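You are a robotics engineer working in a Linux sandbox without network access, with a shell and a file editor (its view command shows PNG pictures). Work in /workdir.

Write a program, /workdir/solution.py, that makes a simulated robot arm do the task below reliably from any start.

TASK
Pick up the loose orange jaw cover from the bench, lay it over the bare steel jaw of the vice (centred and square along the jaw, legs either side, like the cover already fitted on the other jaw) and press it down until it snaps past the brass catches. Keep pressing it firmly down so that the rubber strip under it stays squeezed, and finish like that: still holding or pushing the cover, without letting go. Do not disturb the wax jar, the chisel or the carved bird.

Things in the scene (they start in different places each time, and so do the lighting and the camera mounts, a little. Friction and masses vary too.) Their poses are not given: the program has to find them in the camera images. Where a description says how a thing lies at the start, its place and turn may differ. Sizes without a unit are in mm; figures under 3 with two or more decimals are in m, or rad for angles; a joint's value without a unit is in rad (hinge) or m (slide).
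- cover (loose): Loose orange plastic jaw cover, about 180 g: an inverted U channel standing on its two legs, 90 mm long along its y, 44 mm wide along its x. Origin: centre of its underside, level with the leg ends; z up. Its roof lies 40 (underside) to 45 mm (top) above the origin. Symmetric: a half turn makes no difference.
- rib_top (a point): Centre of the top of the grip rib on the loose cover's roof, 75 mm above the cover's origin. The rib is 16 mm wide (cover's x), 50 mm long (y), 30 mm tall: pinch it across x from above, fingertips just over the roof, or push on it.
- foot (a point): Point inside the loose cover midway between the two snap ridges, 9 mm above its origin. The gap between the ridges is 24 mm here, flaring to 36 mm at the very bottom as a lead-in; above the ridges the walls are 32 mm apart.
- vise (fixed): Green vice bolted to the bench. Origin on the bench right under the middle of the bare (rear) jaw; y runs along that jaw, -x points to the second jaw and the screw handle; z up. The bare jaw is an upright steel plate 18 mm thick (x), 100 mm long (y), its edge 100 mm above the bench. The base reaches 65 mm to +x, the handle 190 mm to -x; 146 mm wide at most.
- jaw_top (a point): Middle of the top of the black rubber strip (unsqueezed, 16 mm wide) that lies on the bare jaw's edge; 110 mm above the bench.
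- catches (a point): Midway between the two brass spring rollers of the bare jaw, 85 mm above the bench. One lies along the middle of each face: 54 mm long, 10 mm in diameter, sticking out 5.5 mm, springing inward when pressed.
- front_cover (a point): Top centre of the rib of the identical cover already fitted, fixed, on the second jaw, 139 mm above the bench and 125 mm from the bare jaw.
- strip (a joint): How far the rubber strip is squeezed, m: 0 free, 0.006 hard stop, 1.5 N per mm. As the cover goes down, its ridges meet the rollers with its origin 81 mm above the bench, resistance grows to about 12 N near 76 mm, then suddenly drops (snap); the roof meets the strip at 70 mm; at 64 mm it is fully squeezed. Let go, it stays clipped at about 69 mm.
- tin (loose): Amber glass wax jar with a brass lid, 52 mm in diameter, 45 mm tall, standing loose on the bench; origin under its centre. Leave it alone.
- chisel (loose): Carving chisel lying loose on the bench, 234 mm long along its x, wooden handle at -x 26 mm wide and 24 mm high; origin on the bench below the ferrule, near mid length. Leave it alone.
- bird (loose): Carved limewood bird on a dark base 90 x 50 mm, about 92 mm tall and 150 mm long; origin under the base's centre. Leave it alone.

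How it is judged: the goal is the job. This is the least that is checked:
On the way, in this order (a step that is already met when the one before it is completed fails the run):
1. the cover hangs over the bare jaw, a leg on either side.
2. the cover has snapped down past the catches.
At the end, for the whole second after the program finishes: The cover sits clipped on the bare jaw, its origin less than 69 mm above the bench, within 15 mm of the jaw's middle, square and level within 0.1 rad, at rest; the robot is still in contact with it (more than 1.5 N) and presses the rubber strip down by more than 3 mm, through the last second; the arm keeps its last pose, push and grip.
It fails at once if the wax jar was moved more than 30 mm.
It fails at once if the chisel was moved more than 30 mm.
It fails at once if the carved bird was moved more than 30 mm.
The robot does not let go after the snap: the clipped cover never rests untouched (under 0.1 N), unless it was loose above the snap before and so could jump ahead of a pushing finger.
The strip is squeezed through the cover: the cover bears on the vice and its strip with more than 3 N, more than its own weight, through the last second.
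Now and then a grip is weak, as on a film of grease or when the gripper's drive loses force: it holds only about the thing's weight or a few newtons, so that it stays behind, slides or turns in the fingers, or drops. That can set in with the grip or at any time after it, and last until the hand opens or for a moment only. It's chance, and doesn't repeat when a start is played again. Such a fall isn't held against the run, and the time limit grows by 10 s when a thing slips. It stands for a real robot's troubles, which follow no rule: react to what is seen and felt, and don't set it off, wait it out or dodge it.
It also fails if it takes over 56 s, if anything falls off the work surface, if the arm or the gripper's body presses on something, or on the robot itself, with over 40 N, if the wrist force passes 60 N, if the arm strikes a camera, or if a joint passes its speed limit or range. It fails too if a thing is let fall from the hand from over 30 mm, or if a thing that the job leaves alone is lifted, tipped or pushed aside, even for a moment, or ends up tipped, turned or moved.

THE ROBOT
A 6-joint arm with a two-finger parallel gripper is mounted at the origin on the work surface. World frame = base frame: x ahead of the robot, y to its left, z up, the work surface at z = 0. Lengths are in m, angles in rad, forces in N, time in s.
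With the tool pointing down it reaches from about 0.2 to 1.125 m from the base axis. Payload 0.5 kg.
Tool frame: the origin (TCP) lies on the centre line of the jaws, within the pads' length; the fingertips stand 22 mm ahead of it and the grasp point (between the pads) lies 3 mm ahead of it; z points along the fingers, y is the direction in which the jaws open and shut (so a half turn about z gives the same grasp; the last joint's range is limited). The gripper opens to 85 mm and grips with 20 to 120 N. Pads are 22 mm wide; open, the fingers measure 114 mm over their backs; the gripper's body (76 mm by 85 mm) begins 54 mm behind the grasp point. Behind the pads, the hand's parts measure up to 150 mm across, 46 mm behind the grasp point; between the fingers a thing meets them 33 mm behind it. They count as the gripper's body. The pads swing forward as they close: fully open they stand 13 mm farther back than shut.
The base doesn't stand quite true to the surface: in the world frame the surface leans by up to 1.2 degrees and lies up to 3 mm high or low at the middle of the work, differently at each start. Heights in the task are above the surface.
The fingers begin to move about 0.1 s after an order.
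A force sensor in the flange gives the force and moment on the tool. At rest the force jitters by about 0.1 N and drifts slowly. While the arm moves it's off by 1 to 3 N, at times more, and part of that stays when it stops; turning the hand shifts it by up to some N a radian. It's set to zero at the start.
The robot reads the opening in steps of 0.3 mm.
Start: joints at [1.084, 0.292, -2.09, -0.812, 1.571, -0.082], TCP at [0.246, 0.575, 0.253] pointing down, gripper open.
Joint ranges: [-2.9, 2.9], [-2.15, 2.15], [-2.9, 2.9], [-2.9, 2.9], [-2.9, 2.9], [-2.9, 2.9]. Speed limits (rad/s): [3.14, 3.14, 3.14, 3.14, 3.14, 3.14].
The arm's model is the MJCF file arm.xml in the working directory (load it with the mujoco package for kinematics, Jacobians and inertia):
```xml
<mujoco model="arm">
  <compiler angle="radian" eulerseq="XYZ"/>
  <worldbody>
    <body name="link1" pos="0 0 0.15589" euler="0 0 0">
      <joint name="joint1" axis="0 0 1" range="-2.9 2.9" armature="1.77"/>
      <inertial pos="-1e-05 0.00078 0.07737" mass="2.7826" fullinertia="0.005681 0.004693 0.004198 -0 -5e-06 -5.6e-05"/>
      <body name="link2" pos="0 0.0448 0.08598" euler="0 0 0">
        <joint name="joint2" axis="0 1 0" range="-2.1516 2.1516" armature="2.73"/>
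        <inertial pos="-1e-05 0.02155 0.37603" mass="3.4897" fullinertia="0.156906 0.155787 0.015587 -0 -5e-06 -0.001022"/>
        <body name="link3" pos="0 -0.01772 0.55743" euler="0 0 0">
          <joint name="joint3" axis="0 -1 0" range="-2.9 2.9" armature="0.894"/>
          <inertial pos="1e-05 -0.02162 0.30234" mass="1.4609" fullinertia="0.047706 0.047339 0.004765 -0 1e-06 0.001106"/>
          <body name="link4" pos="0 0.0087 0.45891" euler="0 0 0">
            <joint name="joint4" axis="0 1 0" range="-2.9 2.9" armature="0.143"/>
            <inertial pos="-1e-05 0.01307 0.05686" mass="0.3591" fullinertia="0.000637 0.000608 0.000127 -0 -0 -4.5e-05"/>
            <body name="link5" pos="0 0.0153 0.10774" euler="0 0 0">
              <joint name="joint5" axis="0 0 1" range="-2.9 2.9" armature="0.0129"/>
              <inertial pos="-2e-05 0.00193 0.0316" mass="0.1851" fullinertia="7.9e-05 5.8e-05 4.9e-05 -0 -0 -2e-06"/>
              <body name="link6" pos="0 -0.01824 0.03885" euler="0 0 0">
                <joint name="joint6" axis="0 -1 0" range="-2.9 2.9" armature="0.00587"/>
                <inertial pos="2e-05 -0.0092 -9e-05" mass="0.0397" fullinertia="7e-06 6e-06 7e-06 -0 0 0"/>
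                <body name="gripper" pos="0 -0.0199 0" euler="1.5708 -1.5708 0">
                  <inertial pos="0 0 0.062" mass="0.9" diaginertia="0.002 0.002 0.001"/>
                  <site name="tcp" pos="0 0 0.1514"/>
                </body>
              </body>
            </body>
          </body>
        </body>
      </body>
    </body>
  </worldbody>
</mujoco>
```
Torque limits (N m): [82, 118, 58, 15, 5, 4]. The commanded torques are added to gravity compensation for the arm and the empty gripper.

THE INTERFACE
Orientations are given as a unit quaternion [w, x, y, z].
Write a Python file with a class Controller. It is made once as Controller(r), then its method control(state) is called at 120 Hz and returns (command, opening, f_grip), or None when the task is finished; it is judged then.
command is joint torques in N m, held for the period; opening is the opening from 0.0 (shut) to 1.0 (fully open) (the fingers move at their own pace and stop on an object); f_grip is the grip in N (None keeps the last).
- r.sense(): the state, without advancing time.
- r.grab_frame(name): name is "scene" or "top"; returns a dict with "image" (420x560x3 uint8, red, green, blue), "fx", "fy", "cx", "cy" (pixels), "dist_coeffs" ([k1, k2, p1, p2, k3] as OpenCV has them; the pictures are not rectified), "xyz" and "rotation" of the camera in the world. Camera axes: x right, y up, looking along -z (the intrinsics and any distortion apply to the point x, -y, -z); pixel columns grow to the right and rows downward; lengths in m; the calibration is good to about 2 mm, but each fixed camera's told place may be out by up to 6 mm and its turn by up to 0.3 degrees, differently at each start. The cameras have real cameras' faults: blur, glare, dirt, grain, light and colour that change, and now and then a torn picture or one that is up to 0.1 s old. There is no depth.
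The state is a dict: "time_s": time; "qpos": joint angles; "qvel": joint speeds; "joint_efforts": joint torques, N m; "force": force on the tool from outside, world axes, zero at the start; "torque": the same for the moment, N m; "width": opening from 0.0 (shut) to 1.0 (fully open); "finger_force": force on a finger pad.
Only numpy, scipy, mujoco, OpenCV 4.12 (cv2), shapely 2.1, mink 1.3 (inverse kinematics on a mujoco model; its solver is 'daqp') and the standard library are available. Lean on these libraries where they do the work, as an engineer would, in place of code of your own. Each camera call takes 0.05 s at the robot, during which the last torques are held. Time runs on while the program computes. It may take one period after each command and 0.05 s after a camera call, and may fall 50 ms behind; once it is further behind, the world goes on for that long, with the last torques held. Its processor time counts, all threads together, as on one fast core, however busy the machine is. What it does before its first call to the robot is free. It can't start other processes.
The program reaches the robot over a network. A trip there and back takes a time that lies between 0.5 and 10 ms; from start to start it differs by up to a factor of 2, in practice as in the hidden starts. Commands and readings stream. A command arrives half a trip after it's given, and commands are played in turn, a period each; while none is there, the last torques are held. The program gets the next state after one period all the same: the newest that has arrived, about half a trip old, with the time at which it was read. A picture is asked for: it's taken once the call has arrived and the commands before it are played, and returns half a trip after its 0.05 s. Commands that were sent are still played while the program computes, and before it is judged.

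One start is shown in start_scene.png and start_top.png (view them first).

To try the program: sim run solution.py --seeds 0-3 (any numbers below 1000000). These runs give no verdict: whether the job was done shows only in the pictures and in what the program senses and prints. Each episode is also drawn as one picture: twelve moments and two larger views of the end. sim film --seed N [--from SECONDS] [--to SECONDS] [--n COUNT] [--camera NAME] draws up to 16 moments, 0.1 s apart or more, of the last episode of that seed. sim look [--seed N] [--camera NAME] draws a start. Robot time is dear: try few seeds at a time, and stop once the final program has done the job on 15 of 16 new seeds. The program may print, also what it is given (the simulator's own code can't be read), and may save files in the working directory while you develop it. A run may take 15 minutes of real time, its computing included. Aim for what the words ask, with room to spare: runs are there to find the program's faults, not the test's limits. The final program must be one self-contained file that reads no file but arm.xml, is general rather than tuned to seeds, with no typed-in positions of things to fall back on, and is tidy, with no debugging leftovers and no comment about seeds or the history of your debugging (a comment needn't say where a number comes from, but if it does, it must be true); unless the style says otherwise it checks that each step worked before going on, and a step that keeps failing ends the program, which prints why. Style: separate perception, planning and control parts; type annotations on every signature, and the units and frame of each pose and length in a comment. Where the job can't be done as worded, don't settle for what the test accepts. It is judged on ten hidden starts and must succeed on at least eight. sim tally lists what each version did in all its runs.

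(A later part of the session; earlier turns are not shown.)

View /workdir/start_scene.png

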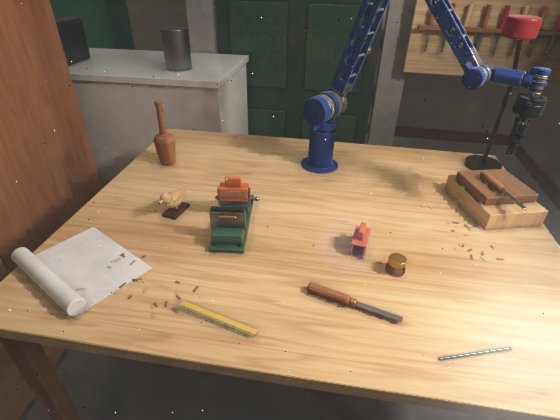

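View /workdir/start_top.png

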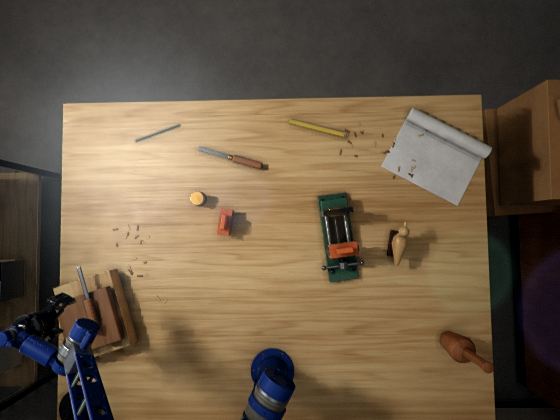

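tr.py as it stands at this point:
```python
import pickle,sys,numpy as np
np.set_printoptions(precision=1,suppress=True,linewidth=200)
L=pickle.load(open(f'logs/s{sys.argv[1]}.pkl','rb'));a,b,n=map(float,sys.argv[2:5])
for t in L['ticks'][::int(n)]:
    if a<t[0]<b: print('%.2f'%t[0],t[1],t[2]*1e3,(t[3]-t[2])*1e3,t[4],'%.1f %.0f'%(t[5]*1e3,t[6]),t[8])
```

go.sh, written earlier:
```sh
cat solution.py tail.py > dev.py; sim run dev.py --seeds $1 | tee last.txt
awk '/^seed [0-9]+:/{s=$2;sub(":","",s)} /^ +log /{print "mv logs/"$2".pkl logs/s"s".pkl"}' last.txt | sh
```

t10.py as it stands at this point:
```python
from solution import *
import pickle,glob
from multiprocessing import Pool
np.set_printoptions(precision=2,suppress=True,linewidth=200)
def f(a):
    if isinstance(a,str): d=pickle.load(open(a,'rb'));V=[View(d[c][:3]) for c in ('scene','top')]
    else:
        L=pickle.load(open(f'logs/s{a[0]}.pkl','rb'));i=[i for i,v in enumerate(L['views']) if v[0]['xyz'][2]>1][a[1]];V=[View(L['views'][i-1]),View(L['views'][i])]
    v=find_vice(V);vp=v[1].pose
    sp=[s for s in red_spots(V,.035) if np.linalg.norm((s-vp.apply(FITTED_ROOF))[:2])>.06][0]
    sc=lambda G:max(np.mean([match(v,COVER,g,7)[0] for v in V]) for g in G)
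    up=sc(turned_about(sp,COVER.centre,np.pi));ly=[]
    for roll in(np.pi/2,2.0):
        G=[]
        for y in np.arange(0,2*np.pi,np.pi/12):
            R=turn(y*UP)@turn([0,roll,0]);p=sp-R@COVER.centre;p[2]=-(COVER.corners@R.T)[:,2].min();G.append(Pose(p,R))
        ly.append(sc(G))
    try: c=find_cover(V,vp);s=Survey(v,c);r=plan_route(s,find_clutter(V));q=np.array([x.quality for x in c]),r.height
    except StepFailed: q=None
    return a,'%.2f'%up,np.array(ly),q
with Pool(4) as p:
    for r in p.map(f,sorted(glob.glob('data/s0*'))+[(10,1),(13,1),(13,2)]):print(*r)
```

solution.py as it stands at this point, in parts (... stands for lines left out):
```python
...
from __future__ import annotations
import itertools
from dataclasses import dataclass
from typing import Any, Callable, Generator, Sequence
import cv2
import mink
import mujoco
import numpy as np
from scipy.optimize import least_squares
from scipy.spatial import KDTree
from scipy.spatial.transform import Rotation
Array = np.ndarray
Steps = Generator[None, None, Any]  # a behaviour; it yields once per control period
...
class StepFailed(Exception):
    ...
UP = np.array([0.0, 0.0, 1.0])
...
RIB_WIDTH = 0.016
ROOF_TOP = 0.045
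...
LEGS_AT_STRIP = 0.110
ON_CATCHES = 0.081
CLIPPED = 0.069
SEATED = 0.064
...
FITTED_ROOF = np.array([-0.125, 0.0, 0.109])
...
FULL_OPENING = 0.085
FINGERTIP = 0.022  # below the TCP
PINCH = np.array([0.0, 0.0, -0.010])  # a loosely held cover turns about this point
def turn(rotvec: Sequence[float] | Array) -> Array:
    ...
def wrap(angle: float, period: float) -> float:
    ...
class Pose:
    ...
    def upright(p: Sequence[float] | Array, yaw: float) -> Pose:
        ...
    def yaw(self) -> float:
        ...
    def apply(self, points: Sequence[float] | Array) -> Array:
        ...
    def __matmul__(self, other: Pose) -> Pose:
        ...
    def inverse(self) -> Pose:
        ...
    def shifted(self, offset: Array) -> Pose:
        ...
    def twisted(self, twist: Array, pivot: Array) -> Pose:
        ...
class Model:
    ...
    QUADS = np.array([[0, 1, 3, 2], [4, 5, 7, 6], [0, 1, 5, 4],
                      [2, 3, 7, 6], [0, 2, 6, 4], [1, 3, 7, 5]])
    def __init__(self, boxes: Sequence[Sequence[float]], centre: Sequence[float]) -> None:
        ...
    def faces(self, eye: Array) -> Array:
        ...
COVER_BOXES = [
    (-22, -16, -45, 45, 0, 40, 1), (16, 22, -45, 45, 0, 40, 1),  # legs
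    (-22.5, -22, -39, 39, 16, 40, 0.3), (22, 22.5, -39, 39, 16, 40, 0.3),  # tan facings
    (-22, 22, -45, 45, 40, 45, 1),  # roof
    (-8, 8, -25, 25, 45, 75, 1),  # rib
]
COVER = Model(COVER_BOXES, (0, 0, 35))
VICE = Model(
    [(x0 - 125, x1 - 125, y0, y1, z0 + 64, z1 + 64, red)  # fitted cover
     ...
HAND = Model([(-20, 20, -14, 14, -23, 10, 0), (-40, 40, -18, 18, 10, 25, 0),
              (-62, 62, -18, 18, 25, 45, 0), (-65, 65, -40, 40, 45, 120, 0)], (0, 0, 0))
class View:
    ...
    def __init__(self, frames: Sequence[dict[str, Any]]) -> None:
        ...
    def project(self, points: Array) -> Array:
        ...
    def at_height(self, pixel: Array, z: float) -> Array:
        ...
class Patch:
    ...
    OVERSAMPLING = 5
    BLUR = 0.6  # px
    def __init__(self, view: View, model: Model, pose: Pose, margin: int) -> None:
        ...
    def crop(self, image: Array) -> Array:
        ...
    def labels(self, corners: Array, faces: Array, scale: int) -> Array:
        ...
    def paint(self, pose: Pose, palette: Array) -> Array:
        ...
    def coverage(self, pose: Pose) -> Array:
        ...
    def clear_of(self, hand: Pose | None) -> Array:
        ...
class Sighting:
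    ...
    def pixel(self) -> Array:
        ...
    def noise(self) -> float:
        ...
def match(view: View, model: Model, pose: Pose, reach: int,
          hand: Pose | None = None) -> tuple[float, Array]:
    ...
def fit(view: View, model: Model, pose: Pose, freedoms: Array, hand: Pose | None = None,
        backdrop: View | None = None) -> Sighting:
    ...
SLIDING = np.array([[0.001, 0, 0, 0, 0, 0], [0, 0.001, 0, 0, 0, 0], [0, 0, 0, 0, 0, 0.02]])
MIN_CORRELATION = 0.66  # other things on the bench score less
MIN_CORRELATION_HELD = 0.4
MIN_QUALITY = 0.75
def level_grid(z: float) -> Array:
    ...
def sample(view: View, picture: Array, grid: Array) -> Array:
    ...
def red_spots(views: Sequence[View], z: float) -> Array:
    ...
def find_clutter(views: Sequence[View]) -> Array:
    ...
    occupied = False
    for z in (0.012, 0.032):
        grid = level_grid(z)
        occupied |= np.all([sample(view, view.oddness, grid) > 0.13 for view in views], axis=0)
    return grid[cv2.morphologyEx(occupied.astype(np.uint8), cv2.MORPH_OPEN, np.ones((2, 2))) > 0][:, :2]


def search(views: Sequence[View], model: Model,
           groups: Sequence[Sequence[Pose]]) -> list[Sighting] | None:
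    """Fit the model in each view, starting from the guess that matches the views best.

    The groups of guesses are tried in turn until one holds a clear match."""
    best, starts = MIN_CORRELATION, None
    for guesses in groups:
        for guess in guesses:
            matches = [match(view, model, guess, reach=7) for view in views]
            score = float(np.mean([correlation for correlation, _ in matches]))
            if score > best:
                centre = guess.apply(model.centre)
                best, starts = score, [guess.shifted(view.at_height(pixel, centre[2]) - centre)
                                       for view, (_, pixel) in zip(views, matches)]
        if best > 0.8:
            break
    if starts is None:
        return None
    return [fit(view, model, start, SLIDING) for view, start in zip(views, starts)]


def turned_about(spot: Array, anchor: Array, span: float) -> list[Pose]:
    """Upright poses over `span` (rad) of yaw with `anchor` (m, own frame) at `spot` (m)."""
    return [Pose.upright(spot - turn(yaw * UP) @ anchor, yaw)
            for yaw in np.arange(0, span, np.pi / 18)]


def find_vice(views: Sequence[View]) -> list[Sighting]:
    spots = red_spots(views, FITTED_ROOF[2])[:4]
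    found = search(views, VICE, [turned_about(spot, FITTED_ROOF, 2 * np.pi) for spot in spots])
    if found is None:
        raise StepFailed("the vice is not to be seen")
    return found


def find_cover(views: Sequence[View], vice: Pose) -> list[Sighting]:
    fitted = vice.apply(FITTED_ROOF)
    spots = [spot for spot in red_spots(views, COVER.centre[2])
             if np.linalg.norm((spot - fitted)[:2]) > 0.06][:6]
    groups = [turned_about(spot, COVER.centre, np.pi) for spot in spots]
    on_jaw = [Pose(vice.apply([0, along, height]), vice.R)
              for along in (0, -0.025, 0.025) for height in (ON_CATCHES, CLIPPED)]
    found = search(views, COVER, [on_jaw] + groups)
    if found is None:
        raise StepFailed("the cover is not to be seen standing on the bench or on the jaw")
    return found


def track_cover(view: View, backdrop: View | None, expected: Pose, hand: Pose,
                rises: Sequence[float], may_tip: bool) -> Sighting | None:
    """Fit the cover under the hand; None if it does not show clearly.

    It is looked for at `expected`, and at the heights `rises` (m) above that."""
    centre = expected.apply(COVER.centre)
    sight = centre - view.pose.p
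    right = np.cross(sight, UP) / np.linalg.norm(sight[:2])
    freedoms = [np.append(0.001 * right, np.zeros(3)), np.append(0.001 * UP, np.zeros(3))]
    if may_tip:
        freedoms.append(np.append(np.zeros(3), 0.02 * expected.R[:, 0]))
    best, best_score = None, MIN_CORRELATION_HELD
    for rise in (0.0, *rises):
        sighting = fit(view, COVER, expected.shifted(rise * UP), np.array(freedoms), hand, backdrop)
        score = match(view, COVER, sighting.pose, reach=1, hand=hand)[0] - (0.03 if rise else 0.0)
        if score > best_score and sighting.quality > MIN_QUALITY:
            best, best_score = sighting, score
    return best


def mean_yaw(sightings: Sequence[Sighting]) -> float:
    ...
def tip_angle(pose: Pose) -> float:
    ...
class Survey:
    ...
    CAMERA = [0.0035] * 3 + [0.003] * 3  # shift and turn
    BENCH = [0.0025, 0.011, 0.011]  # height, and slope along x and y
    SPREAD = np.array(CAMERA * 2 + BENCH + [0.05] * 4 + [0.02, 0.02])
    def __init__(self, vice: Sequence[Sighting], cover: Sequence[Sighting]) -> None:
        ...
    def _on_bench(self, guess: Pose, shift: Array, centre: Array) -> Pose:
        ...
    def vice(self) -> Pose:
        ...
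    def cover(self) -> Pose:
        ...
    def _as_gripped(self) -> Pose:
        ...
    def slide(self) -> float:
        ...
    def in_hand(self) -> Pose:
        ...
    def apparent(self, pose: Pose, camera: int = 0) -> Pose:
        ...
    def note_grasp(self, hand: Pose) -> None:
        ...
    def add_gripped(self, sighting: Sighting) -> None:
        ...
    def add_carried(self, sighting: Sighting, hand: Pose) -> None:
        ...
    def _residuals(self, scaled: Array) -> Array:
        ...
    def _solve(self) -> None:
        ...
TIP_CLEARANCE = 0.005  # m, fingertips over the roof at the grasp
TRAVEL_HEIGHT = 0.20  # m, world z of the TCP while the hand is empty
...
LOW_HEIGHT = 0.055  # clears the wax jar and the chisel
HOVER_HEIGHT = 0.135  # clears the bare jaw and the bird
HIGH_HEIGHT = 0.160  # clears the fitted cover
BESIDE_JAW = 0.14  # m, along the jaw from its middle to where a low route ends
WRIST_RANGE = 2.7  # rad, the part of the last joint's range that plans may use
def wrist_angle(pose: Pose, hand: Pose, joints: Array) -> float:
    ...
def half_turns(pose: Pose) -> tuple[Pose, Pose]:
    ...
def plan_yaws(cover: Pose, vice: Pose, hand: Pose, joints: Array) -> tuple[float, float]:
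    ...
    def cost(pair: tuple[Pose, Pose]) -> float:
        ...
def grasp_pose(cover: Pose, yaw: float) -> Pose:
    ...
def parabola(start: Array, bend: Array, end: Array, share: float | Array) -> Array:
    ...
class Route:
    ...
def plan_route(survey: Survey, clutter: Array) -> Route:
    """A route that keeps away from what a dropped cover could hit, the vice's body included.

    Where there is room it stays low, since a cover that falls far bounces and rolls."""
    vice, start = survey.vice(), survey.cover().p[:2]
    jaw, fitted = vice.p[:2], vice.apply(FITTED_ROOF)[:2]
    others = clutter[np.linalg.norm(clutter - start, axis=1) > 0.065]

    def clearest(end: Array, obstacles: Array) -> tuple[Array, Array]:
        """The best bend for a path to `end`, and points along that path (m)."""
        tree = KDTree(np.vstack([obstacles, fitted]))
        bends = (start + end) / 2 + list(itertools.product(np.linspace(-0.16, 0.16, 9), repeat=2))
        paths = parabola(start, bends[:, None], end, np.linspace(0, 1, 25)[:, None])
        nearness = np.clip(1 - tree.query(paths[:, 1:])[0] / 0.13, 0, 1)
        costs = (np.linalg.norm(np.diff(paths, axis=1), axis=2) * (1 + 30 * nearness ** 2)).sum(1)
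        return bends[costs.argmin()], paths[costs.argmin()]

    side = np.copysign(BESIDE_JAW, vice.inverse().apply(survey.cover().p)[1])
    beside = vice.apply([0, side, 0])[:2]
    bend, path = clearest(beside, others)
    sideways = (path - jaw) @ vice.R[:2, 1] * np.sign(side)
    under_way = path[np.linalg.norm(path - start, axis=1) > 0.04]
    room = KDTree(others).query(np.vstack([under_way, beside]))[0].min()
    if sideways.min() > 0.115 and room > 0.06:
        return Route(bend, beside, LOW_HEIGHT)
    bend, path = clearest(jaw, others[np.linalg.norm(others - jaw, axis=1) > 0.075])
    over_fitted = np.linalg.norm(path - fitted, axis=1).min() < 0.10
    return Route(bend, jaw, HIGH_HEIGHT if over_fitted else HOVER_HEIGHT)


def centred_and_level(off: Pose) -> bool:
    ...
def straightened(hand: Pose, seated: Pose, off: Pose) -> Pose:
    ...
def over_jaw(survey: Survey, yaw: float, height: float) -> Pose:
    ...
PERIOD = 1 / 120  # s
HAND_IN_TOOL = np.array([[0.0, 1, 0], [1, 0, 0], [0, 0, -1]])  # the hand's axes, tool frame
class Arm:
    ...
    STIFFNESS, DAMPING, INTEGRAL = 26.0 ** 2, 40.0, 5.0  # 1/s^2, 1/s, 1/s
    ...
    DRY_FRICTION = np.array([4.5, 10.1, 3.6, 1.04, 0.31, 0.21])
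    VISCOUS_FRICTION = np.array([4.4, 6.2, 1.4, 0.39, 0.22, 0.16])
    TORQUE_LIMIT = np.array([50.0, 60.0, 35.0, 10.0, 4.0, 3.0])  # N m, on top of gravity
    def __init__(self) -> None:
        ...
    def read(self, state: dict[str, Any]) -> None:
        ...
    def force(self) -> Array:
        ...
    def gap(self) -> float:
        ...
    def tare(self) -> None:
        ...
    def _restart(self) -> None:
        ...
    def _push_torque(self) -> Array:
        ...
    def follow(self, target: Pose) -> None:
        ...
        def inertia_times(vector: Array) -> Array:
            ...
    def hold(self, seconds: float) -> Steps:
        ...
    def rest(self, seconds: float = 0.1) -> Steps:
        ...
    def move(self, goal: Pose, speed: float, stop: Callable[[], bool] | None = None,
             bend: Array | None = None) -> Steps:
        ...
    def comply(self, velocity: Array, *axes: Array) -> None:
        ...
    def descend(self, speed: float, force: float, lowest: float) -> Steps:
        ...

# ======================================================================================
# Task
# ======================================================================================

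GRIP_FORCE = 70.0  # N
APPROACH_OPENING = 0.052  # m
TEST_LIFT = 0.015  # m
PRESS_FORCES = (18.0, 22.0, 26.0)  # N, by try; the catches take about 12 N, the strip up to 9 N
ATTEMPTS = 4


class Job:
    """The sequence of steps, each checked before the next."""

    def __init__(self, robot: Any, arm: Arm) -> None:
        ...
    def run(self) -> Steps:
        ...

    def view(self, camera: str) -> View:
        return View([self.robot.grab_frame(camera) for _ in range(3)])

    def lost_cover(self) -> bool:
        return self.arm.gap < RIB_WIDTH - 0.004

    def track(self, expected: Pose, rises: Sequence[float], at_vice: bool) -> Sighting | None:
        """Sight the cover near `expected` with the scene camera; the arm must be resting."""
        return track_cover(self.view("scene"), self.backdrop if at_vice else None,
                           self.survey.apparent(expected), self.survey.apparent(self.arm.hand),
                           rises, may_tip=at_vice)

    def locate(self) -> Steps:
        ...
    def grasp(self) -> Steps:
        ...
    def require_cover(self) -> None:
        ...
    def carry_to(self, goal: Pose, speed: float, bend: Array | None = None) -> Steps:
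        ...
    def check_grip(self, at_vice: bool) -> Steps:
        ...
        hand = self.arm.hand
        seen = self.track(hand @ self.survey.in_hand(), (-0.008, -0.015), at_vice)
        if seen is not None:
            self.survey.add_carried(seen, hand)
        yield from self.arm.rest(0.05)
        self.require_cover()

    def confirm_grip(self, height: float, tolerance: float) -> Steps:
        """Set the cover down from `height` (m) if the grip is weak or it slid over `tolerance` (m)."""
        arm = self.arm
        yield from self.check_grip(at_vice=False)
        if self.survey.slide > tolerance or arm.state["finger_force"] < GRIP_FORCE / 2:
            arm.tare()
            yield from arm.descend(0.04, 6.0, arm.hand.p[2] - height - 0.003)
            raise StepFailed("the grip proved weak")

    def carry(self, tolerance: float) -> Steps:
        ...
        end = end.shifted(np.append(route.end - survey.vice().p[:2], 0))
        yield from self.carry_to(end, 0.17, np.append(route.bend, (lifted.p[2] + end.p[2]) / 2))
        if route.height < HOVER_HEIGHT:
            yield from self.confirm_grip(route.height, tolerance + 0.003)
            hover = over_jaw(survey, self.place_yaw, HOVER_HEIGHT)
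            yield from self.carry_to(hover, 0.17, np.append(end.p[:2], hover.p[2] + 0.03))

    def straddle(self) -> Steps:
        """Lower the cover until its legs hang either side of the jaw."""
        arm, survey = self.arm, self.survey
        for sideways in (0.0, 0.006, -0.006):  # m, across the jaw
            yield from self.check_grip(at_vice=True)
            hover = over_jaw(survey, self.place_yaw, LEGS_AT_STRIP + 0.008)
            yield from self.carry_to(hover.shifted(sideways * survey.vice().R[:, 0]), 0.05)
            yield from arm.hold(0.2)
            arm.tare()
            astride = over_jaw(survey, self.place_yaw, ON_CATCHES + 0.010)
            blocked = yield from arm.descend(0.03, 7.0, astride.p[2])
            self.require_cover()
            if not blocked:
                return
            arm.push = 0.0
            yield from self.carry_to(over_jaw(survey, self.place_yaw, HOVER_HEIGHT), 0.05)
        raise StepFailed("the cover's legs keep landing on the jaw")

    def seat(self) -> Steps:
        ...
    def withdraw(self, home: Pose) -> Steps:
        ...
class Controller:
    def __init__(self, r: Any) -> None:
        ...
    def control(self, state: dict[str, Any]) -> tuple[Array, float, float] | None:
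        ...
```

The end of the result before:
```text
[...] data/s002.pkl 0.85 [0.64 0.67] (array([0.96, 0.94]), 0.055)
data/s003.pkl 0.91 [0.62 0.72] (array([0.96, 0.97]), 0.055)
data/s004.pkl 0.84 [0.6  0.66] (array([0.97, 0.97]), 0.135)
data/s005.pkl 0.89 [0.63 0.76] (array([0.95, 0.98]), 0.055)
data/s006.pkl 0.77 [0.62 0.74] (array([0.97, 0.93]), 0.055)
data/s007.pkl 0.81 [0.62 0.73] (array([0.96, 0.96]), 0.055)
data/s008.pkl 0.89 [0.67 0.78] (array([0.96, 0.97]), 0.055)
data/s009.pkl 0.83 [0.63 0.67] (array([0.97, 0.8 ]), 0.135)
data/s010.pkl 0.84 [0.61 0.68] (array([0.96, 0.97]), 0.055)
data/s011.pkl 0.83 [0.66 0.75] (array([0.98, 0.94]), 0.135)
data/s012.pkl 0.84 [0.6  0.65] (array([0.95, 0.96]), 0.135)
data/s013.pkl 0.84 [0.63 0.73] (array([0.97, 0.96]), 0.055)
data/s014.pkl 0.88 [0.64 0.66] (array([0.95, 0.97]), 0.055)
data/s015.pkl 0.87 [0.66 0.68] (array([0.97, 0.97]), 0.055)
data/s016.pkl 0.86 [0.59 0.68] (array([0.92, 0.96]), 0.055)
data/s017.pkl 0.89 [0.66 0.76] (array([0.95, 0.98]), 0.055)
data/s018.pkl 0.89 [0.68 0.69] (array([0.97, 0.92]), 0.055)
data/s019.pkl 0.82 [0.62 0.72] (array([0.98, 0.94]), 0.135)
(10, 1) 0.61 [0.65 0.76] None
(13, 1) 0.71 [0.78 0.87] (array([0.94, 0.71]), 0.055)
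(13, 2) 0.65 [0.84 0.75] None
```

```bash
cd /workdir; python - <<'E'
s=open('solution.py').read()
def rep(a,b):
    global s
    assert s.count(a)==1,a
    s=s.replace(a,b)
def between(a,b,new):
    global s
    i=s.index(a);j=s.index(b,i);s=s[:i]+new+s[j:]
between("    beside = vice.apply([0, side, 0])","    bend, path = clearest(jaw",'''    for across in (0.0, -0.04, 0.04):
        beside = vice.apply([across, side, 0])[:2]
        bend, path = clearest(beside, others)
        sideways = (path - jaw) @ vice.R[:2, 1] * np.sign(side)
        under_way = path[np.linalg.norm(path - start, axis=1) > 0.06]
        room = KDTree(others).query(np.vstack([under_way, beside]))[0].min()
        if sideways.min() > 0.115 and room > 0.06:
            return Route(bend, beside, LOW_HEIGHT)
''')
between("def search(","def track_cover",'''def search(views: Sequence[View], model: Model,
           groups: Sequence[Sequence[Pose]]) -> tuple[float, list[Pose]]:
    """The best mean correlation among the guesses, and that guess as each view places it.

    The groups of guesses are tried in turn until one holds a clear match."""
    best, placed = 0.0, []
    for guesses in groups:
        for guess in guesses:
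            matches = [match(view, model, guess, reach=7) for view in views]
            score = float(np.mean([correlation for correlation, _ in matches]))
            if score > best:
                centre = guess.apply(model.centre)
                best, placed = score, [guess.shifted(view.at_height(pixel, centre[2]) - centre)
                                       for view, (_, pixel) in zip(views, matches)]
        if best > 0.8:
            break
    return best, placed


def turned_about(spot: Array, anchor: Array, span: float, roll: float = 0.0) -> list[Pose]:
    """Poses over `span` (rad) of yaw, rolled by `roll` (rad), with `anchor` (m, own frame) at `spot` (m)."""
    turns = [turn(yaw * UP) @ turn([0, roll, 0]) for yaw in np.arange(0, span, np.pi / 18)]
    return [Pose(spot - R @ anchor, R) for R in turns]


def find_vice(views: Sequence[View]) -> list[Sighting]:
    spots = red_spots(views, FITTED_ROOF[2])[:4]
    score, placed = search(views, VICE, [turned_about(spot, FITTED_ROOF, 2 * np.pi) for spot in spots])
    if score < MIN_CORRELATION:
        raise StepFailed("the vice is not to be seen")
    return [fit(view, VICE, pose, SLIDING) for view, pose in zip(views, placed)]


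def find_cover(views: Sequence[View], vice: Pose) -> list[Sighting]:
    """The loose cover, standing on the bench or hanging over the bare jaw."""
    fitted = vice.apply(FITTED_ROOF)
    spots = [spot for spot in red_spots(views, COVER.centre[2])
             if np.linalg.norm((spot - fitted)[:2]) > 0.06][:6]
    on_jaw = [Pose(vice.apply([0, along, height]), vice.R)
              for along in (0, -0.025, 0.025) for height in (ON_CATCHES, CLIPPED)]
    score, placed = search(views, COVER, [on_jaw] + [turned_about(spot, COVER.centre, np.pi) for spot in spots])
    if score < 0.8:
        lying = [turned_about(spot, COVER.centre, 2 * np.pi, roll)
                 for spot in spots[:1] for roll in (np.pi / 2, 2.0)]  # flat, or tipped onto its rib
        if search(views, COVER, lying)[0] > max(score + 0.08, MIN_CORRELATION):
            raise StepFailed("the cover lies on its side, and this program cannot right it")
    if score < MIN_CORRELATION:
        raise StepFailed("the cover is not to be seen on the bench or on the jaw")
    return [fit(view, COVER, pose, SLIDING) for view, pose in zip(views, placed)]


''')
open('solution.py','w').write(s)
E
sed -i 's/except StepFailed: q=None/except StepFailed as e: q=e/' t10.py; OMP_NUM_THREADS=1 python t10.py
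```

```text
data/s000.pkl 0.81 [0.54 0.57] (array([0.97, 0.98]), 0.055)
data/s001.pkl 0.91 [0.65 0.71] (array([0.96, 0.98]), 0.135)
data/s002.pkl 0.85 [0.64 0.67] (array([0.96, 0.94]), 0.055)
data/s003.pkl 0.91 [0.62 0.72] (array([0.96, 0.97]), 0.055)
data/s004.pkl 0.84 [0.6  0.66] (array([0.97, 0.97]), 0.055)
data/s005.pkl 0.89 [0.63 0.76] (array([0.95, 0.98]), 0.055)
data/s006.pkl 0.77 [0.62 0.74] (array([0.97, 0.93]), 0.055)
data/s007.pkl 0.81 [0.62 0.73] (array([0.96, 0.96]), 0.055)
data/s008.pkl 0.89 [0.67 0.78] (array([0.96, 0.97]), 0.055)
data/s009.pkl 0.83 [0.63 0.67] (array([0.97, 0.8 ]), 0.135)
data/s010.pkl 0.84 [0.61 0.68] (array([0.96, 0.97]), 0.055)
data/s011.pkl 0.83 [0.66 0.75] (array([0.98, 0.94]), 0.135)
data/s012.pkl 0.84 [0.6  0.65] (array([0.95, 0.96]), 0.055)
data/s013.pkl 0.84 [0.63 0.73] (array([0.97, 0.96]), 0.055)
data/s014.pkl 0.88 [0.64 0.66] (array([0.95, 0.97]), 0.055)
data/s015.pkl 0.87 [0.66 0.68] (array([0.97, 0.97]), 0.055)
data/s016.pkl 0.86 [0.59 0.68] (array([0.92, 0.96]), 0.055)
data/s017.pkl 0.89 [0.66 0.76] (array([0.95, 0.98]), 0.055)
data/s018.pkl 0.89 [0.68 0.69] (array([0.97, 0.92]), 0.055)
data/s019.pkl 0.82 [0.62 0.72] (array([0.98, 0.94]), 0.135)
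(10, 1) 0.61 [0.65 0.76] the cover lies on its side, and this program cannot right it
(13, 1) 0.71 [0.78 0.87] the cover lies on its side, and this program cannot right it
(13, 2) 0.65 [0.84 0.75] the cover lies on its side, and this program cannot right it
```

```bash
cd /workdir; sh go.sh 13 "('carry',2.3,.3,20)" | cut -c1-190; sh go.sh 14 "('carry',2.0,.4,17)" | cut -c1-190; sim tally | tail -3
```

```text
seed 13: ran (20.25 s, 2.12 s of it while the program computed)
  peaks (forces smoothed over 0.04 s; joint_speed as a share of its limit): {'wrist_N': 5.51, 'joint_speed': 0.41}
  printed:
    1.2 locate vice [ 558.5 -114.1   -0.3] -8 chi 1.6 cover [515.9 323.6   1.3] 146 F [0.2 0.4 0.5] gap 85.0 ff 0
       track [-0.  -0.   3.3] tip 0.000 q 0.96 ncc 0.72
    5.7 grasp vice [ 560.6 -115.3   -0.3] -8 chi 4.5 inhand [  0.   -0.7 -71.6] slide 0.0 in vice [-106.5  427.7    2.6] F [-0.3 -0.1 -2.2] gap 14.6 ff 69
       track [ 0.1  0.3 -0.7] tip -0.001 q 0.94 ncc 0.72
    6.6 check_grip vice [ 560.7 -115.3   -0.3] -8 chi 4.6 inhand [  0.   -0.6 -72.4] slide 0.8 in vice [-106.9  427.5   16.2] F [-0.3  0.2 -2.4] gap 14.6 ff 69
    Attempt 1 failed: the cover slipped out of the fingers.
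    Attempt 2 failed: the cover lies on its side, and this program cannot right it.
    Attempt 3 failed: the cover lies on its side, and this program cannot right it.
    Attempt 4 failed: the cover lies on its side, and this program cannot right it.
    Giving up: no attempt worked.
    log 528848
seed 13 drawn, picture: /workdir/pics/film_43_13.png
1 run
seed 14: ran (25.21 s, 1.38 s of it while the program computed)
  peaks (forces smoothed over 0.04 s; joint_speed as a share of its limit): {'wrist_N': 22.78, 'joint_speed': 0.57}
  printed:
    0.9 locate vice [664.9 -84.8   1.8] 12 chi 2.5 cover [449.7 228.1  -2.4] 13 F [0.2 0.2 0.1] gap 85.0 ff 0
       track [-0.1 -0.7  0.6] tip -0.001 q 0.94 ncc 0.87
    5.5 grasp vice [665.8 -84.5   1.9] 12 chi 2.6 inhand [  0.   -0.2 -72. ] slide 0.0 in vice [-144.   351.4   -4.1] F [ 0.6  0.1 -0.8] gap 15.7 ff 14
       track [ -0.1  -0.4 -15.7] tip -0.001 q 0.95 ncc 0.87
    6.4 check_grip vice [666.  -84.4   2. ] 12 chi 3.4 inhand [  0.   -0.3 -87.7] slide 15.8 in vice [-144.6  351.3   -5.4] F [-0.4 -0.3 -0.3] gap 15.4 ff 14
    Attempt 1 failed: the grip proved weak.
    10.5 locate vice [664.4 -84.8   1.7] 12 chi 1.9 cover [449.3 227.9  -2.2] 13 F [ 0.1  0.2 -0.2] gap 52.0 ff 0
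       track [-0.1 -0.5  0.7] tip -0.001 q 0.94 ncc 0.87
    15.1 grasp vice [665.3 -84.5   1.8] 12 chi 2.0 inhand [  0.   -0.2 -72.3] slide 0.0 in vice [-144.   351.3   -3.8] F [ 0.  -0.1 -2.2] gap 14.6 ff 69
       track [-0.1 -0.8  1.9] tip -0.001 q 0.94 ncc 0.88
    16.0 check_grip vice [665.9 -84.4   1.9] 12 chi 2.8 inhand [  0.   -0.4 -71.1] slide -1.0 in vice [-145.   351.    11.6] F [-0.1 -0.2 -2.5] gap 14.6 ff 69
       track [-0.   0.1 -0. ] tip -0.001 q 0.94 ncc 0.86
    18.8 check_grip vice [665.9 -84.4   1.9] 12 chi 2.2 inhand [  0.   -0.3 -71.1] slide -1.0 in vice [ -1.6 140.2  55.1] F [-0.2 -0.3 -2.5] gap 14.6 ff 69
    19.9 carry vice [665.9 -84.4   1.9] 12 chi 2.2 inhand [  0.   -0.3 -71.1] slide -1.0 in vice [ -0.5   0.5 135. ] F [-0.3  0.1 -2.6] gap 14.6 ff 69
       track [-0.   0.2 -1.5] tip -0.001 q 0.93 ncc 0.79
    20.5 check_grip vice [665.3 -84.5   1.7] 12 chi 2.0 inhand [  0.   -0.1 -72.4] slide 0.1 in vice [  0.2   0.6 133.9] F [-0.3  0.1 -2.4] gap 14.6 ff 69
    21.9 straddle vice [665.3 -84.5   1.7] 12 chi 2.0 inhand [  0.   -0.1 -72.4] slide 0.1 in vice [ 0.   0.1 91. ] F [ 0.4 -0.1 -0. ] gap 14.6 ff 69
       track [-0.4  1.9 -1. ] tip 0.007 q 0.95 ncc 0.70
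    Pressing with 24.4 N; the cover is seen 0.9 mm above its stop, 1.8 mm off centre, tipped by 0.007 rad.
    23.9 seat vice [665.3 -84.5   1.7] 12 chi 2.0 inhand [  0.   -0.1 -72.4] slide 0.1 in vice [ 0.5 -0.6 64. ] F [-3.4 -0.  24.4] gap 14.6 ff 73
    log 499293
seed 14 drawn, picture: /workdir/pics/film_44_14.png
1 run
version 12, dev.py: 1 runs, on seeds 13; peak wrist force 6 N, highest fall 32 mm, largest shift of a thing to be left alone 0 mm
version 13, dev.py: 1 runs, on seeds 14; peak wrist force 23 N, highest fall 0 mm, largest shift of a thing to be left alone 0 mm
The program as it stands hasn't run.
```

```bash
cd /workdir; python - <<'E'
s=open('solution.py').read()
def rep(a,b):
    global s
    assert s.count(a)==1,a
    s=s.replace(a,b)
def between(a,b,new):
    global s
    i=s.index(a);j=s.index(b,i);s=s[:i]+new+s[j:]
between("    def confirm_grip(","    def straddle",'''    def set_down(self, height: float) -> Steps:
        """Lower a poorly held cover to the bench from `height` (m), and fail the attempt."""
        arm = self.arm
        lowest = arm.hand.p[2] - height - 0.003
        if height > RIB_IN_FINGERS:  # it cannot have slid further than that
            yield from arm.move(arm.target.shifted((RIB_IN_FINGERS - height) * UP), 0.2)
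            yield from arm.hold(0.1)
        if not self.lost_cover():
            arm.tare()
            yield from arm.descend(0.03, 6.0, lowest)
        raise StepFailed("the grip proved weak")

    def confirm_grip(self, height: float, tolerance: float) -> Steps:
        """Set the cover down from `height` (m) if the grip is weak or it slid over `tolerance` (m)."""
        if not self.weak_grip():
            yield from self.check_grip(at_vice=False)
        if self.weak_grip() or self.survey.slide > tolerance:
            yield from self.set_down(height)

    def carry(self, tolerance: float) -> Steps:
        """Take the cover to above the jaw; `tolerance` (m) is how far it may slide in the fingers."""
        arm, survey, route = self.arm, self.survey, self.route
        grasp = arm.hand
        yield from self.carry_to(grasp.shifted(TEST_LIFT * UP), 0.05)
        yield from self.confirm_grip(TEST_LIFT, tolerance)
        lifted = grasp.shifted((route.height + survey.slide) * UP)
        yield from self.carry_to(lifted, 0.15)
        end = over_jaw(survey, self.place_yaw, route.height)
        end = end.shifted(np.append(route.end - survey.vice().p[:2], 0))
        bend = np.append(route.bend, (lifted.p[2] + end.p[2]) / 2)
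        if route.height >= HOVER_HEIGHT:
            yield from self.carry_to(end, 0.17, bend)
            return
        if not (yield from arm.move(end, 0.15, self.weak_grip, bend)):
            yield from self.set_down(route.height)
        yield from self.confirm_grip(route.height, tolerance + 0.003)
        hover = over_jaw(survey, self.place_yaw, HOVER_HEIGHT)
        yield from self.carry_to(hover, 0.17, np.append(end.p[:2], hover.p[2] + 0.03))

''')
rep("""    def track(self""","""    def weak_grip(self) -> bool:
        return self.arm.state["finger_force"] < GRIP_FORCE / 2 or self.lost_cover()

    def track(self""")
rep("TEST_LIFT = 0.015  # m\n","TEST_LIFT = 0.015  # m\nRIB_IN_FINGERS = 0.025  # m, of the rib's height\n")
open('solution.py','w').write(s)
E
sh go.sh 13 "('carry',2.3,.8,16.5)" | cut -c1-190; sh go.sh 16 "('carry',2.0,.8,16.5)" | cut -c1-190; sim tally | tail -3; python tr.py 13 7.9 9 4
```

```text
seed 13: ran (21.72 s, 2.38 s of it while the program computed)
  peaks (forces smoothed over 0.04 s; joint_speed as a share of its limit): {'wrist_N': 5.62, 'joint_speed': 0.36}
  printed:
    1.0 locate vice [ 558.5 -114.1   -0.3] -8 chi 1.6 cover [515.9 323.6   1.3] 146 F [0.2 0.3 0.5] gap 85.0 ff 0
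       track [-0.  -0.   3.4] tip 0.000 q 0.96 ncc 0.72
    5.5 grasp vice [ 560.6 -115.3   -0.3] -8 chi 4.6 inhand [  0.   -0.7 -71.6] slide 0.0 in vice [-106.6  427.7    2.6] F [-0.1  0.2 -2.1] gap 14.6 ff 69
       track [ 0.1  0.3 -0.6] tip -0.001 q 0.94 ncc 0.72
    6.4 check_grip vice [ 560.7 -115.3   -0.3] -8 chi 4.7 inhand [  0.   -0.6 -72.2] slide 0.7 in vice [-107.   427.5   16.3] F [-0.3  0.3 -2.6] gap 14.6 ff 69
    Attempt 1 failed: the grip proved weak.
    Attempt 2 failed: the cover lies on its side, and this program cannot right it.
    Attempt 3 failed: the cover lies on its side, and this program cannot right it.
    Attempt 4 failed: the cover lies on its side, and this program cannot right it.
    Giving up: no attempt worked.
    log 528848
seed 13 drawn, picture: /workdir/pics/film_45_13.png
1 run
seed 16: ran (25.14 s, 1.05 s of it while the program computed)
  peaks (forces smoothed over 0.04 s; joint_speed as a share of its limit): {'wrist_N': 23.04, 'joint_speed': 0.65}
  printed:
    0.9 locate vice [656.2 -72.8  -0.5] -5 chi 3.8 cover [570.6 175.1  -1.7] 84 F [0.3 0.2 0.4] gap 85.0 ff 0
       track [0.1 0.6 1.8] tip 0.002 q 0.95 ncc 0.80
    5.8 grasp vice [656.2 -73.4  -0.8] -5 chi 5.1 inhand [  0.   -0.4 -71.8] slide 0.0 in vice [-108.9  239.2   -0.5] F [ 0.1 -0.2 -0.2] gap 15.7 ff 8
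    Attempt 1 failed: the grip proved weak.
    10.7 locate vice [656.2 -72.8  -0.3] -5 chi 4.1 cover [569.7 170.5  -1.9] 84 F [ 2.6 -1.9  0.1] gap 52.0 ff 0
       track [0.1 0.8 2.3] tip 0.002 q 0.94 ncc 0.78
    15.7 grasp vice [656.2 -73.5  -0.7] -5 chi 6.0 inhand [  0.   -0.4 -71.9] slide 0.0 in vice [-109.4  234.7   -0.7] F [-0.1  0.3 -1.2] gap 14.9 ff 70
       track [0.  0.  1.2] tip 0.002 q 0.94 ncc 0.83
    16.6 check_grip vice [656.2 -73.5  -0.7] -5 chi 6.0 inhand [  0.   -0.3 -70.9] slide -1.0 in vice [-109.7  234.6   14.8] F [ 0.   0.  -2.4] gap 14.9 ff 70
       track [ 0.  -0.3  1.1] tip -0.001 q 0.93 ncc 0.84
    18.8 check_grip vice [656.9 -73.7  -0.7] -5 chi 6.2 inhand [  0.    0.3 -70.7] slide -1.0 in vice [ -0.9 140.1  55.5] F [ 1.2  3.5 -2.1] gap 14.9 ff 70
    20.0 carry vice [656.9 -73.7  -0.7] -5 chi 6.2 inhand [  0.    0.3 -70.7] slide -1.0 in vice [  0.    0.2 135.6] F [ 1.6  3.4 -1.9] gap 14.9 ff 70
       track [ 0.2  0.2 -0.2] tip -0.022 q 0.94 ncc 0.60
    20.6 check_grip vice [657.1 -73.4  -0.5] -5 chi 6.0 inhand [  0.    0.6 -71. ] slide -0.8 in vice [ -0.2  -0.4 135.1] F [ 1.9  3.6 -1.8] gap 14.9 ff 70
    22.1 straddle vice [657.1 -73.4  -0.5] -5 chi 6.0 inhand [  0.    0.6 -71. ] slide -0.8 in vice [ 0.  -0.2 90.8] F [-0.2  0.2 -0.1] gap 14.9 ff 70
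       track [-0.  -0.8  1.2] tip 0.014 q 0.97 ncc 0.72
    Pressing with 23.8 N; the cover is seen -2.3 mm above its stop, 2.5 mm off centre, tipped by 0.014 rad.
    23.8 seat vice [657.1 -73.4  -0.5] -5 chi 6.0 inhand [  0.    0.6 -71. ] slide -0.8 in vice [ 0.9 -0.2 65.5] F [-4.2  1.1 23.8] gap 14.9 ff 73
    log 494573
seed 16 drawn, picture: /workdir/pics/film_46_16.png
1 run
version 14, dev.py: 1 runs, on seeds 13; peak wrist force 6 N, highest fall 33 mm, largest shift of a thing to be left alone 0 mm
version 15, dev.py: 1 runs, on seeds 16; peak wrist force 23 N, highest fall 0 mm, largest shift of a thing to be left alone 0 mm
The program as it stands hasn't run.
7.91 check_grip [568.9  83.8 128.7] [ 0.9 -2.1 -0.5] [-0.  -0.5 -2.7] 14.6 69 [-3.7 11.   4.2  0.5  0.1 -0.3]
7.94 check_grip [570.7  75.8 128.8] [ 0.6 -1.7 -0.8] [ 0.1 -1.  -1.8] 16.2 0 [ 4.   9.5  3.5  0.6  0.3 -0.3]
7.97 check_grip [572.3  69.7 128.9] [ 0.1 -1.1 -0.9] [ 0.3 -2.5 -0.9] 16.5 0 [ 3.1  9.6  2.4  0.8  0.3 -0.2]
8.01 check_grip [573.2  65.9 128.9] [-0.1 -1.  -0.9] [ 0.2 -2.1 -0.8] 16.5 0 [ 0.9  9.4  2.8  0.8  0.2 -0.2]
8.04 check_grip [573.8  63.6 128.8] [-0.2 -0.7 -0.9] [ 0.2 -1.6 -0.4] 16.5 0 [ 0.5  9.4  2.5  0.8  0.2 -0.2]
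8.07 check_grip [573.9  62.7 128.7] [-0.2 -0.4 -0.8] [-0.1 -1.5 -0.6] 16.5 0 [ 2.   8.9  1.3  0.8  0.2 -0.2]
8.11 check_grip [573.9  62.9 128.7] [-0.2 -0.5 -1. ] [-0.6 -0.4 -0.3] 16.5 0 [-6.  18.  -0.8 -1.   0.  -0.2]
8.14 check_grip [574.   62.7 127.9] [-0.3 -0.4 -1.2] [-0.3 -0.4  0.6] 16.5 0 [-4.7 22.3 -4.5 -1.2  0.  -0.2]
8.18 check_grip [574.   62.6 125.6] [-0.4 -0.2 -1.2] [-0.2 -0.4  0.6] 16.5 0 [-4.3 22.  -4.6 -1.3  0.  -0.2]
8.21 check_grip [574.   62.5 122. ] [-0.4 -0.2 -1.1] [-0.2 -0.5  0.7] 16.5 0 [-4.5 19.3 -4.  -1.3  0.  -0.2]
8.24 check_grip [573.9  62.5 117.4] [-0.3 -0.2 -1. ] [-0.3 -0.5  0.3] 16.5 0 [-4.6 15.4 -3.6 -1.2  0.  -0.2]
8.28 check_grip [573.9  62.5 112.5] [-0.2 -0.2 -0.9] [-0.5 -0.3 -0.1] 16.5 0 [-4.6 10.6 -3.  -1.2  0.  -0.2]
8.31 check_grip [573.8  62.5 107.7] [-0.2 -0.2 -0.8] [-0.3  0.  -0.7] 16.5 0 [-4.6  6.4 -2.7 -1.1  0.  -0.2]
8.34 check_grip [573.8  62.5 103.6] [-0.1 -0.2 -0.7] [-0.3 -0.1 -1.2] 16.5 0 [-4.8  2.6 -2.4 -1.   0.  -0.2]
8.38 check_grip [573.8  62.5 100.6] [-0.1 -0.2 -0.7] [-0.4 -0.2 -1.5] 16.5 0 [-4.6  0.7 -2.3 -0.9  0.  -0.2]
8.41 check_grip [573.8  62.5  99. ] [-0.1 -0.2 -0.6] [-0.2 -0.3 -1.4] 16.5 0 [-4.9  1.7 -2.4 -0.9 -0.  -0.2]
8.44 check_grip [573.8  62.5  98.5] [-0.2 -0.2 -0.6] [ 0.  -0.5 -1. ] 16.5 0 [-5.2  6.1 -2.  -1.   0.  -0.2]
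8.47 check_grip [573.9  62.5  98.6] [-0.3 -0.2 -0.7] [ 0.1 -0.5 -0.3] 16.5 0 [-5.4 11.6 -2.7 -1.   0.  -0.2]
8.51 check_grip [573.9  62.5  98.5] [-0.2 -0.2 -0.6] [-0.  -0.6 -0.3] 16.5 0 [-5.5 11.  -2.5 -1.1  0.  -0.2]
8.54 check_grip [573.9  62.5  98.4] [-0.2 -0.2 -0.4] [ 0.2 -0.6 -0.4] 16.5 0 [-5.6  9.5 -2.9 -1.1  0.  -0.2]
8.57 check_grip [573.8  62.5  98.2] [-0.1 -0.1 -0.4] [-0.1  0.1  0.1] 16.5 0 [-4.5 17.5 -3.8 -1.4  0.  -0.2]
8.61 check_grip [574.   62.4  97.6] [-0.3 -0.  -0.4] [ 0.1 -0.1  0.5] 16.5 0 [-4.2 12.8 -4.2 -1.   0.  -0.2]
8.64 check_grip [573.7  62.4  96.4] [-0.1 -0.  -0.1] [-0.1 -0.2  0.2] 16.5 0 [-4.3 10.2 -2.7 -1.1  0.  -0.2]
8.68 check_grip [573.7  62.4  95.3] [-0.  -0.   0.1] [-0.1 -0.2  0.1] 16.5 0 [-4.4  9.8 -2.8 -1.1  0.  -0.2]
8.71 check_grip [573.7  62.4  94.4] [-0.1 -0.   0. ] [-0.3 -0.3  0.2] 16.5 0 [-4.3 10.5 -3.3 -1.   0.  -0.2]
8.74 check_grip [573.8  62.4  93.5] [-0.1 -0.  -0.1] [-0.2 -0.4  0.4] 14.1 0 [-4.3 10.9 -3.3 -1.   0.  -0.2]
8.78 check_grip [573.8  62.3  92.6] [-0.1 -0.  -0.1] [-0.3 -0.5  0.4] 9.5 0 [-4.3 11.1 -3.2 -1.   0.  -0.2]
8.81 check_grip [573.7  62.4  91.6] [-0.1 -0.  -0.2] [-0.6 -0.1  0.1] 4.6 0 [-4.7 10.8 -3.1 -1.1  0.  -0.3]
8.84 check_grip [573.7  62.3  90.6] [-0.1 -0.  -0.2] [-0.5 -0.2  0.2] 0.5 0 [-4.5 10.8 -3.1 -1.1  0.  -0.3]
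8.88 check_grip [573.7  62.4  89.7] [-0.1 -0.  -0.2] [-0.5 -0.1  0.2] 0.0 0 [-4.5 10.5 -3.2 -1.1  0.  -0.3]
8.91 check_grip [573.7  62.3  88.7] [-0.1 -0.  -0.3] [-0.8 -0.1  0.3] 0.0 0 [-4.6 10.6 -3.1 -1.1  0.  -0.3]
8.94 check_grip [573.7  62.3  87.7] [-0.1 -0.  -0.3] [-0.7 -0.   0. ] 0.0 0 [-4.6 10.7 -3.1 -1.1  0.  -0.3]
8.97 check_grip [573.7  62.3  86.7] [-0.1 -0.  -0.2] [-0.7 -0.1  0. ] 0.0 0 [-4.7 10.7 -3.1 -1.1  0.  -0.3]
```

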